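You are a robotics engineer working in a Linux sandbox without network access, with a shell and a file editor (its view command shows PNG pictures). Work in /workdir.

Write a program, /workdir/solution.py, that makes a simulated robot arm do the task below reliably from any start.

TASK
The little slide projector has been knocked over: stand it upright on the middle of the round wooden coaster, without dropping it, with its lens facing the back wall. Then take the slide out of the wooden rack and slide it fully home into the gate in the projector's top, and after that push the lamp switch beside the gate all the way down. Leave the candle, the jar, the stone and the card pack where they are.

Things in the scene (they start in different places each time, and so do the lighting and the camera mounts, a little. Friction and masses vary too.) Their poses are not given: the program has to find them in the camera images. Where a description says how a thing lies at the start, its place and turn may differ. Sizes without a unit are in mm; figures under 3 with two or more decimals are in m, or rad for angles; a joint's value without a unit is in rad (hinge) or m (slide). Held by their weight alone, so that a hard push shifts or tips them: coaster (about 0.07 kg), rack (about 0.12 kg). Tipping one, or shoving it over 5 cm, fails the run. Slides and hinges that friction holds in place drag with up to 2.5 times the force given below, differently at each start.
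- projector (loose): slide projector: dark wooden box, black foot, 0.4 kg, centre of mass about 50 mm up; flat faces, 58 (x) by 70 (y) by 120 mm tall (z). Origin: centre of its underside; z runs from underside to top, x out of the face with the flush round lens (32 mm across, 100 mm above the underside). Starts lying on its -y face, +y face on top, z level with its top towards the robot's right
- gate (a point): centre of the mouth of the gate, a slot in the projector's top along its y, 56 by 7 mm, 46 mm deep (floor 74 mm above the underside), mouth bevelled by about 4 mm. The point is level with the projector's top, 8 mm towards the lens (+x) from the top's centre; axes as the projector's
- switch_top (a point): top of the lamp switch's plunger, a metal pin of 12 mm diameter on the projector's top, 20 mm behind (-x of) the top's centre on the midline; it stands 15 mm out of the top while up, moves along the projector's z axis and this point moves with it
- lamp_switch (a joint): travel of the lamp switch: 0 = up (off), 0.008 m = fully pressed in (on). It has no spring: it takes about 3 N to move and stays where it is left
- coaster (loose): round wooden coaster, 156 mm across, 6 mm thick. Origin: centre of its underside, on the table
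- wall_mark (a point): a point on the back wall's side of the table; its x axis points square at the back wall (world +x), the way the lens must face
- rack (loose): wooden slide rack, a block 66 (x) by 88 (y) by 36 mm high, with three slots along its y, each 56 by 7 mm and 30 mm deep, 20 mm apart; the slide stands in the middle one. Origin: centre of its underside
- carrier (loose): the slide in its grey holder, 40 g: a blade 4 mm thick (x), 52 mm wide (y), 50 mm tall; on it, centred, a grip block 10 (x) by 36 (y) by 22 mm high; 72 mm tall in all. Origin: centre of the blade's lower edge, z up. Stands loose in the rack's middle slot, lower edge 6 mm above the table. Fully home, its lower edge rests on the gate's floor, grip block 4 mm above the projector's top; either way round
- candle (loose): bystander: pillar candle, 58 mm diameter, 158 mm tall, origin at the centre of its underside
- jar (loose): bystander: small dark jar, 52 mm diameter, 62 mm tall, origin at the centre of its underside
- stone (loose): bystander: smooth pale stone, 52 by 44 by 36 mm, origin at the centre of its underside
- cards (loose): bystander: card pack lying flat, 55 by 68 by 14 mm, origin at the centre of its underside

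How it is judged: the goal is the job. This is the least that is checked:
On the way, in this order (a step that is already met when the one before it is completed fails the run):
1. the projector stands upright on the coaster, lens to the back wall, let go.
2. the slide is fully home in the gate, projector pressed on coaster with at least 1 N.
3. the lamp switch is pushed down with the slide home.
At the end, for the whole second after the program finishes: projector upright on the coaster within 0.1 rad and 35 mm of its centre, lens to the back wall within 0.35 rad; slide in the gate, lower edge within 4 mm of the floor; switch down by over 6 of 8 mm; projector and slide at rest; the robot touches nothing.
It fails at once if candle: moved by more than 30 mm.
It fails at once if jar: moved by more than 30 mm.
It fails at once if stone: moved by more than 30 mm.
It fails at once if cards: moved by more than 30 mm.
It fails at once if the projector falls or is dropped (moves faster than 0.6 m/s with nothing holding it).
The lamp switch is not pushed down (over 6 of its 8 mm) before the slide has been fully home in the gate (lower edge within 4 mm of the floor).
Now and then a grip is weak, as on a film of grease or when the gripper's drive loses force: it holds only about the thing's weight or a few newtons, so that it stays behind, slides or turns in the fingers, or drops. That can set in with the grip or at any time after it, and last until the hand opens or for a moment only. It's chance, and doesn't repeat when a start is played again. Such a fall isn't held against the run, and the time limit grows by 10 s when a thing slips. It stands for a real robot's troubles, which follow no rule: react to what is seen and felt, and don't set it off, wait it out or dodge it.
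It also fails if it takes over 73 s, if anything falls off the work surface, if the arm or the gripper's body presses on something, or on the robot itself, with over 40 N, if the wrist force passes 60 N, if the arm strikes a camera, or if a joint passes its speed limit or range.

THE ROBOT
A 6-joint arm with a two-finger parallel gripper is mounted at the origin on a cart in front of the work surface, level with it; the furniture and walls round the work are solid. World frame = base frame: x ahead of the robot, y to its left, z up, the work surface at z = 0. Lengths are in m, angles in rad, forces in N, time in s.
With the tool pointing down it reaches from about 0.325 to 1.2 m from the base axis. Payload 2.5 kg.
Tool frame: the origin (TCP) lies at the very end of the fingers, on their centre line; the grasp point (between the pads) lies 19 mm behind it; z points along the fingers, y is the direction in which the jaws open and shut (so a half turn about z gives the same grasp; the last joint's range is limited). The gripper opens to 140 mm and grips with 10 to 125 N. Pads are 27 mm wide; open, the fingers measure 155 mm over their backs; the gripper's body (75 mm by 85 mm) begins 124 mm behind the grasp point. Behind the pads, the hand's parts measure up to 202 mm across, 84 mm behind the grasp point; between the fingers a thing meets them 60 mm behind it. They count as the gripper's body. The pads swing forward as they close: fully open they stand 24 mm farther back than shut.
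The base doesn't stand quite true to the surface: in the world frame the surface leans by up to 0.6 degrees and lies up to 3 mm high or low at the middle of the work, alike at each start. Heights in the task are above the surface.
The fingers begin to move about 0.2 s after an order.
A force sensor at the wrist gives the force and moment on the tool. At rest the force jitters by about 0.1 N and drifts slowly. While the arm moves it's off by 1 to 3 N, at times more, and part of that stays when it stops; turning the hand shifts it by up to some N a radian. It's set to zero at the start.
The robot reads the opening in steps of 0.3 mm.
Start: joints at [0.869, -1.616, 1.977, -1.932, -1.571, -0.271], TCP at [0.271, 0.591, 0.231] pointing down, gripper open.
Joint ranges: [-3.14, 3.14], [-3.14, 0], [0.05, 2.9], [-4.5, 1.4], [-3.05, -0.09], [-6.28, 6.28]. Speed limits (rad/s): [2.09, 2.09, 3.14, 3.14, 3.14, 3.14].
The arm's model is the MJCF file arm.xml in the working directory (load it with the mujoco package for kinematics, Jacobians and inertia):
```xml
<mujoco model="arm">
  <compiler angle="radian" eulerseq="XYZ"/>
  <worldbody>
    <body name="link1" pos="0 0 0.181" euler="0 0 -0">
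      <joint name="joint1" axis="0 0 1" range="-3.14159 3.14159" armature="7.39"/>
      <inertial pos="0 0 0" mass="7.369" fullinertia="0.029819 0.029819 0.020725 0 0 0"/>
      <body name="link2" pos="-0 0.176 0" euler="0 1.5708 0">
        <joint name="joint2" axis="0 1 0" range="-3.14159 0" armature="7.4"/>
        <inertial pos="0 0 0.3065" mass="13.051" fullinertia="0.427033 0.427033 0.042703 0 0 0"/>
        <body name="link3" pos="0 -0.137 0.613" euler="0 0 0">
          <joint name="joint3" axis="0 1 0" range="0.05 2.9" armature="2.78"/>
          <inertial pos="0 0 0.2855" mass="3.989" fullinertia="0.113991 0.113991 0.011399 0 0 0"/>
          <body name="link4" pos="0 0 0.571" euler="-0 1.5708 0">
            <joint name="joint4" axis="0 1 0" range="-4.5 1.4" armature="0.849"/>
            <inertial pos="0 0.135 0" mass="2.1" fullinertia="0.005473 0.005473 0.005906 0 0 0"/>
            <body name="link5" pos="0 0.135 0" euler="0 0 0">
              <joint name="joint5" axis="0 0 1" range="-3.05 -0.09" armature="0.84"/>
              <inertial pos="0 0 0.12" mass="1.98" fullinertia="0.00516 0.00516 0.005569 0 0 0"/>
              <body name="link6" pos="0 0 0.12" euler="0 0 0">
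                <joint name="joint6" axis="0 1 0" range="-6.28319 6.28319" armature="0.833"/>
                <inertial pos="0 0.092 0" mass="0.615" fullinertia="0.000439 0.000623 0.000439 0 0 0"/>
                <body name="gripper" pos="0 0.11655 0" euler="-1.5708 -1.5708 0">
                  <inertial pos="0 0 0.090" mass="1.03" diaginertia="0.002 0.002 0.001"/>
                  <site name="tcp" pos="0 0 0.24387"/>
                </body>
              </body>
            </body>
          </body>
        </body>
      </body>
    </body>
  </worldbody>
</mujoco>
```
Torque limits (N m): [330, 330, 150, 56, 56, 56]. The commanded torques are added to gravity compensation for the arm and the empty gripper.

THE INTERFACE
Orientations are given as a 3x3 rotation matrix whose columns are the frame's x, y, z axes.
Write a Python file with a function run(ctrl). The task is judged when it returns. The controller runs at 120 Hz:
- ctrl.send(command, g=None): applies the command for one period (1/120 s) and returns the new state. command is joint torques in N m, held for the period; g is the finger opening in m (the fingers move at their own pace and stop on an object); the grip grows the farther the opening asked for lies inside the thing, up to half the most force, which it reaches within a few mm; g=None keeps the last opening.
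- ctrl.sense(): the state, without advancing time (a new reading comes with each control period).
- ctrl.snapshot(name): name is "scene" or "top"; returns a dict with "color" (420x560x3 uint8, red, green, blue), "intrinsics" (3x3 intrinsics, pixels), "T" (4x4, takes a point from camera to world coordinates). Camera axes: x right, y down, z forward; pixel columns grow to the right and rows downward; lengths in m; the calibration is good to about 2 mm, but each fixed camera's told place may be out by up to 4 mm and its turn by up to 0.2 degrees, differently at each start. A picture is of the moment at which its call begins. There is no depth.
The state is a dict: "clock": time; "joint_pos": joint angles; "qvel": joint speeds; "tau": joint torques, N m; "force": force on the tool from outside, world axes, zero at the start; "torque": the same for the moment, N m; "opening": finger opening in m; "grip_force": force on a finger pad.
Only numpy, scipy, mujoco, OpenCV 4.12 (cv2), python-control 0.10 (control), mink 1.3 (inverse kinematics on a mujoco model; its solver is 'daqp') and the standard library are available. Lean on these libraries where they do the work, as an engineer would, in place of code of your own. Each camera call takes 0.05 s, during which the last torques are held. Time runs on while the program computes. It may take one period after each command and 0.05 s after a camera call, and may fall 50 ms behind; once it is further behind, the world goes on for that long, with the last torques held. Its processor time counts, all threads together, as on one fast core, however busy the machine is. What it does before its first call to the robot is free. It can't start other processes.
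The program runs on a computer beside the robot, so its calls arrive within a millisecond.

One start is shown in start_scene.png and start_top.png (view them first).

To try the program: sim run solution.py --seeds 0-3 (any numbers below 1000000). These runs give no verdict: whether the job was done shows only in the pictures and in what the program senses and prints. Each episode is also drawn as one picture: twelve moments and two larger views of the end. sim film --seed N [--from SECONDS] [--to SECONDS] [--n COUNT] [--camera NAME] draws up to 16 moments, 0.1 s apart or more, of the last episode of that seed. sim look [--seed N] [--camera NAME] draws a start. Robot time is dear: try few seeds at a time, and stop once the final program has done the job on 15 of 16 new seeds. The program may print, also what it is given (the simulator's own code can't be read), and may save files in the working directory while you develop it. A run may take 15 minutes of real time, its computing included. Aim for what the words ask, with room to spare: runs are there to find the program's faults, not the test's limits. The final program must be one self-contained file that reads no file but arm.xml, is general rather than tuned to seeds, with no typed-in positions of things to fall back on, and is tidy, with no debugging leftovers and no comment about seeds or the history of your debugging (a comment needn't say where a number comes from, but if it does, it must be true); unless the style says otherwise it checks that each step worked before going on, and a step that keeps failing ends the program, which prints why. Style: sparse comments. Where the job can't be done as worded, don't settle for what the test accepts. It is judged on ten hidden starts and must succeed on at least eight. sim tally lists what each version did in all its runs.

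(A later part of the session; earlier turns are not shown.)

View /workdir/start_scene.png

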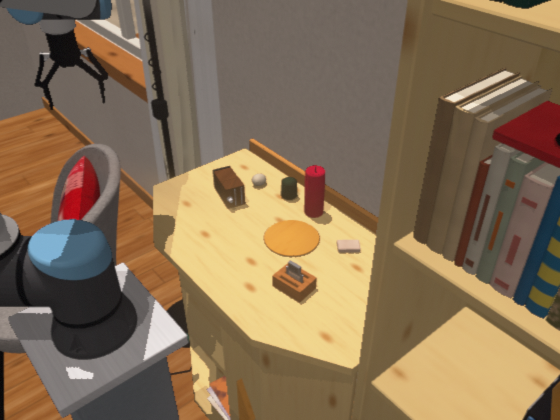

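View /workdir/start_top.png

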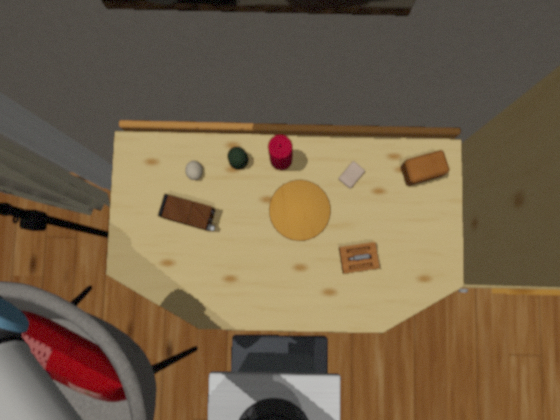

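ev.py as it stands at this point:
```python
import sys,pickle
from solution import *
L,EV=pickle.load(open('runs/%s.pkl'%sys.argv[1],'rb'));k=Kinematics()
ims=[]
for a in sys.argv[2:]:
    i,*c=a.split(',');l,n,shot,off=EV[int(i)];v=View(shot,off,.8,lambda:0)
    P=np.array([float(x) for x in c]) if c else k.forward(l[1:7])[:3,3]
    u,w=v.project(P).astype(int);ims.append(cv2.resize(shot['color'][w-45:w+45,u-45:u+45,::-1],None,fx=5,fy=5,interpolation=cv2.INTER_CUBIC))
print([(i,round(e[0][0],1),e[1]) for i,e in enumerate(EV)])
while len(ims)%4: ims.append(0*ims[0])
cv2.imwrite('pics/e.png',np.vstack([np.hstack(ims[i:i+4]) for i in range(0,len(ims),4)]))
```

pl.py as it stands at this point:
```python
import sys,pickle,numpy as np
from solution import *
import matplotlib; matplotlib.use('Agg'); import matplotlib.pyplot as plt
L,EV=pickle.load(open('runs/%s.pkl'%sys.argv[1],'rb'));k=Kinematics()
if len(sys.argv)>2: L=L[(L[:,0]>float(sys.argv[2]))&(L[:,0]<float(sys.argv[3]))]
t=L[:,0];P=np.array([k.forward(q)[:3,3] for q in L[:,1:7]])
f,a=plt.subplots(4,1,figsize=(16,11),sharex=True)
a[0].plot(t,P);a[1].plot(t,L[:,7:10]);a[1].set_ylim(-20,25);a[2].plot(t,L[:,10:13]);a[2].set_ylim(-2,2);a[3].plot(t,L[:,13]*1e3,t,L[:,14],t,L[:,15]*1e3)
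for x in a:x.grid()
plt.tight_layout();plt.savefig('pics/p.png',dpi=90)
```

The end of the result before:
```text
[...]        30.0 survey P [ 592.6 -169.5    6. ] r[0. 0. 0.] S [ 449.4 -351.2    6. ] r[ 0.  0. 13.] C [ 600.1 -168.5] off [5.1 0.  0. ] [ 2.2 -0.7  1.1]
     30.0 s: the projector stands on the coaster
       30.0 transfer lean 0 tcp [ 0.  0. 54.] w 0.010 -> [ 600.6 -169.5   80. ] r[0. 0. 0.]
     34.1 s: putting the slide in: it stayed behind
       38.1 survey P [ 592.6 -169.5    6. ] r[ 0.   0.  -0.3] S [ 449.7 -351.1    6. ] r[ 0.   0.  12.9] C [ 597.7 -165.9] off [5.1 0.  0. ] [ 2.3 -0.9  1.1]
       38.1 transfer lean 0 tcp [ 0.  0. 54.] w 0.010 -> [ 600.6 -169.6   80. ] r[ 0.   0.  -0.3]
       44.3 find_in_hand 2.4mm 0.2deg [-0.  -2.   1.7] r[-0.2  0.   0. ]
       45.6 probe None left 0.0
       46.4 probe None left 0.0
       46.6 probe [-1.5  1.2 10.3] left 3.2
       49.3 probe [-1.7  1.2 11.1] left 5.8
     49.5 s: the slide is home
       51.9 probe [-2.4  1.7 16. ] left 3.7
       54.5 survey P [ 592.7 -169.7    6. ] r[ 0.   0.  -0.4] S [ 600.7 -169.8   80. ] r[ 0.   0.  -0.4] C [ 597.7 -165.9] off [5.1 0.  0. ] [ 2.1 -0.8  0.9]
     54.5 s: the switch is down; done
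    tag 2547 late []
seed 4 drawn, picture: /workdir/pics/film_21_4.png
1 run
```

```bash
cd /workdir; python ev.py 8550 8 9 10 12,.52,-.08,.1; cp pics/e.png pics/e0.png;  python ev.py 0782 8 9 10 7,.52,-.14,.1; cp pics/e.png pics/e1.png; python ev.py 5457 8 2 3 5;cp pics/e.png pics/e2.png; python ev.py 2547 2 3 4 5; python -c "
import cv2,numpy as np
cv2.imwrite('pics/e.png',np.vstack([cv2.imread('pics/e%s.png'%i) for i in (0,1,2,'')]))"; python pl.py 2547 10 36
```

View /workdir/pics/e.png

View /workdir/pics/film_20_2.png

View /workdir/pics/p.png

```text
[(0, np.float64(0.1), 'top'), (1, np.float64(0.3), 'scene'), (2, np.float64(5.1), 'top'), (3, np.float64(5.3), 'scene'), (4, np.float64(8.1), 'top'), (5, np.float64(8.2), 'scene'), (6, np.float64(11.9), 'top'), (7, np.float64(12.1), 'scene'), (8, np.float64(17.7), 'scene'), (9, np.float64(19.2), 'scene'), (10, np.float64(19.7), 'scene'), (11, np.float64(27.2), 'top'), (12, np.float64(27.3), 'scene'), (13, np.float64(32.4), 'top'), (14, np.float64(32.6), 'scene'), (15, np.float64(37.7), 'top'), (16, np.float64(37.9), 'scene'), (17, np.float64(43.0), 'top'), (18, np.float64(43.2), 'scene'), (19, np.float64(48.3), 'top'), (20, np.float64(48.5), 'scene')]
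[(0, np.float64(0.1), 'top'), (1, np.float64(0.3), 'scene'), (2, np.float64(5.1), 'top'), (3, np.float64(5.3), 'scene'), (4, np.float64(8.6), 'top'), (5, np.float64(8.8), 'scene'), (6, np.float64(13.3), 'top'), (7, np.float64(13.5), 'scene'), (8, np.float64(20.1), 'scene'), (9, np.float64(21.0), 'scene'), (10, np.float64(21.6), 'scene')]
[(0, np.float64(0.1), 'top'), (1, np.float64(0.3), 'scene'), (2, np.float64(7.2), 'top'), (3, np.float64(7.3), 'scene'), (4, np.float64(13.3), 'top'), (5, np.float64(13.5), 'scene'), (6, np.float64(18.2), 'top'), (7, np.float64(18.4), 'scene'), (8, np.float64(24.3), 'scene')]
[(0, np.float64(0.1), 'top'), (1, np.float64(0.3), 'scene'), (2, np.float64(5.0), 'top'), (3, np.float64(5.2), 'scene'), (4, np.float64(12.6), 'top'), (5, np.float64(12.7), 'scene'), (6, np.float64(18.5), 'top'), (7, np.float64(18.7), 'scene'), (8, np.float64(23.0), 'top'), (9, np.float64(23.2), 'scene'), (10, np.float64(25.0), 'top'), (11, np.float64(25.2), 'scene'), (12, np.float64(29.5), 'top'), (13, np.float64(29.7), 'scene'), (14, np.float64(37.6), 'top'), (15, np.float64(37.8), 'scene'), (16, np.float64(44.2), 'scene'), (17, np.float64(54.1), 'top'), (18, np.float64(54.2), 'scene')]
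```

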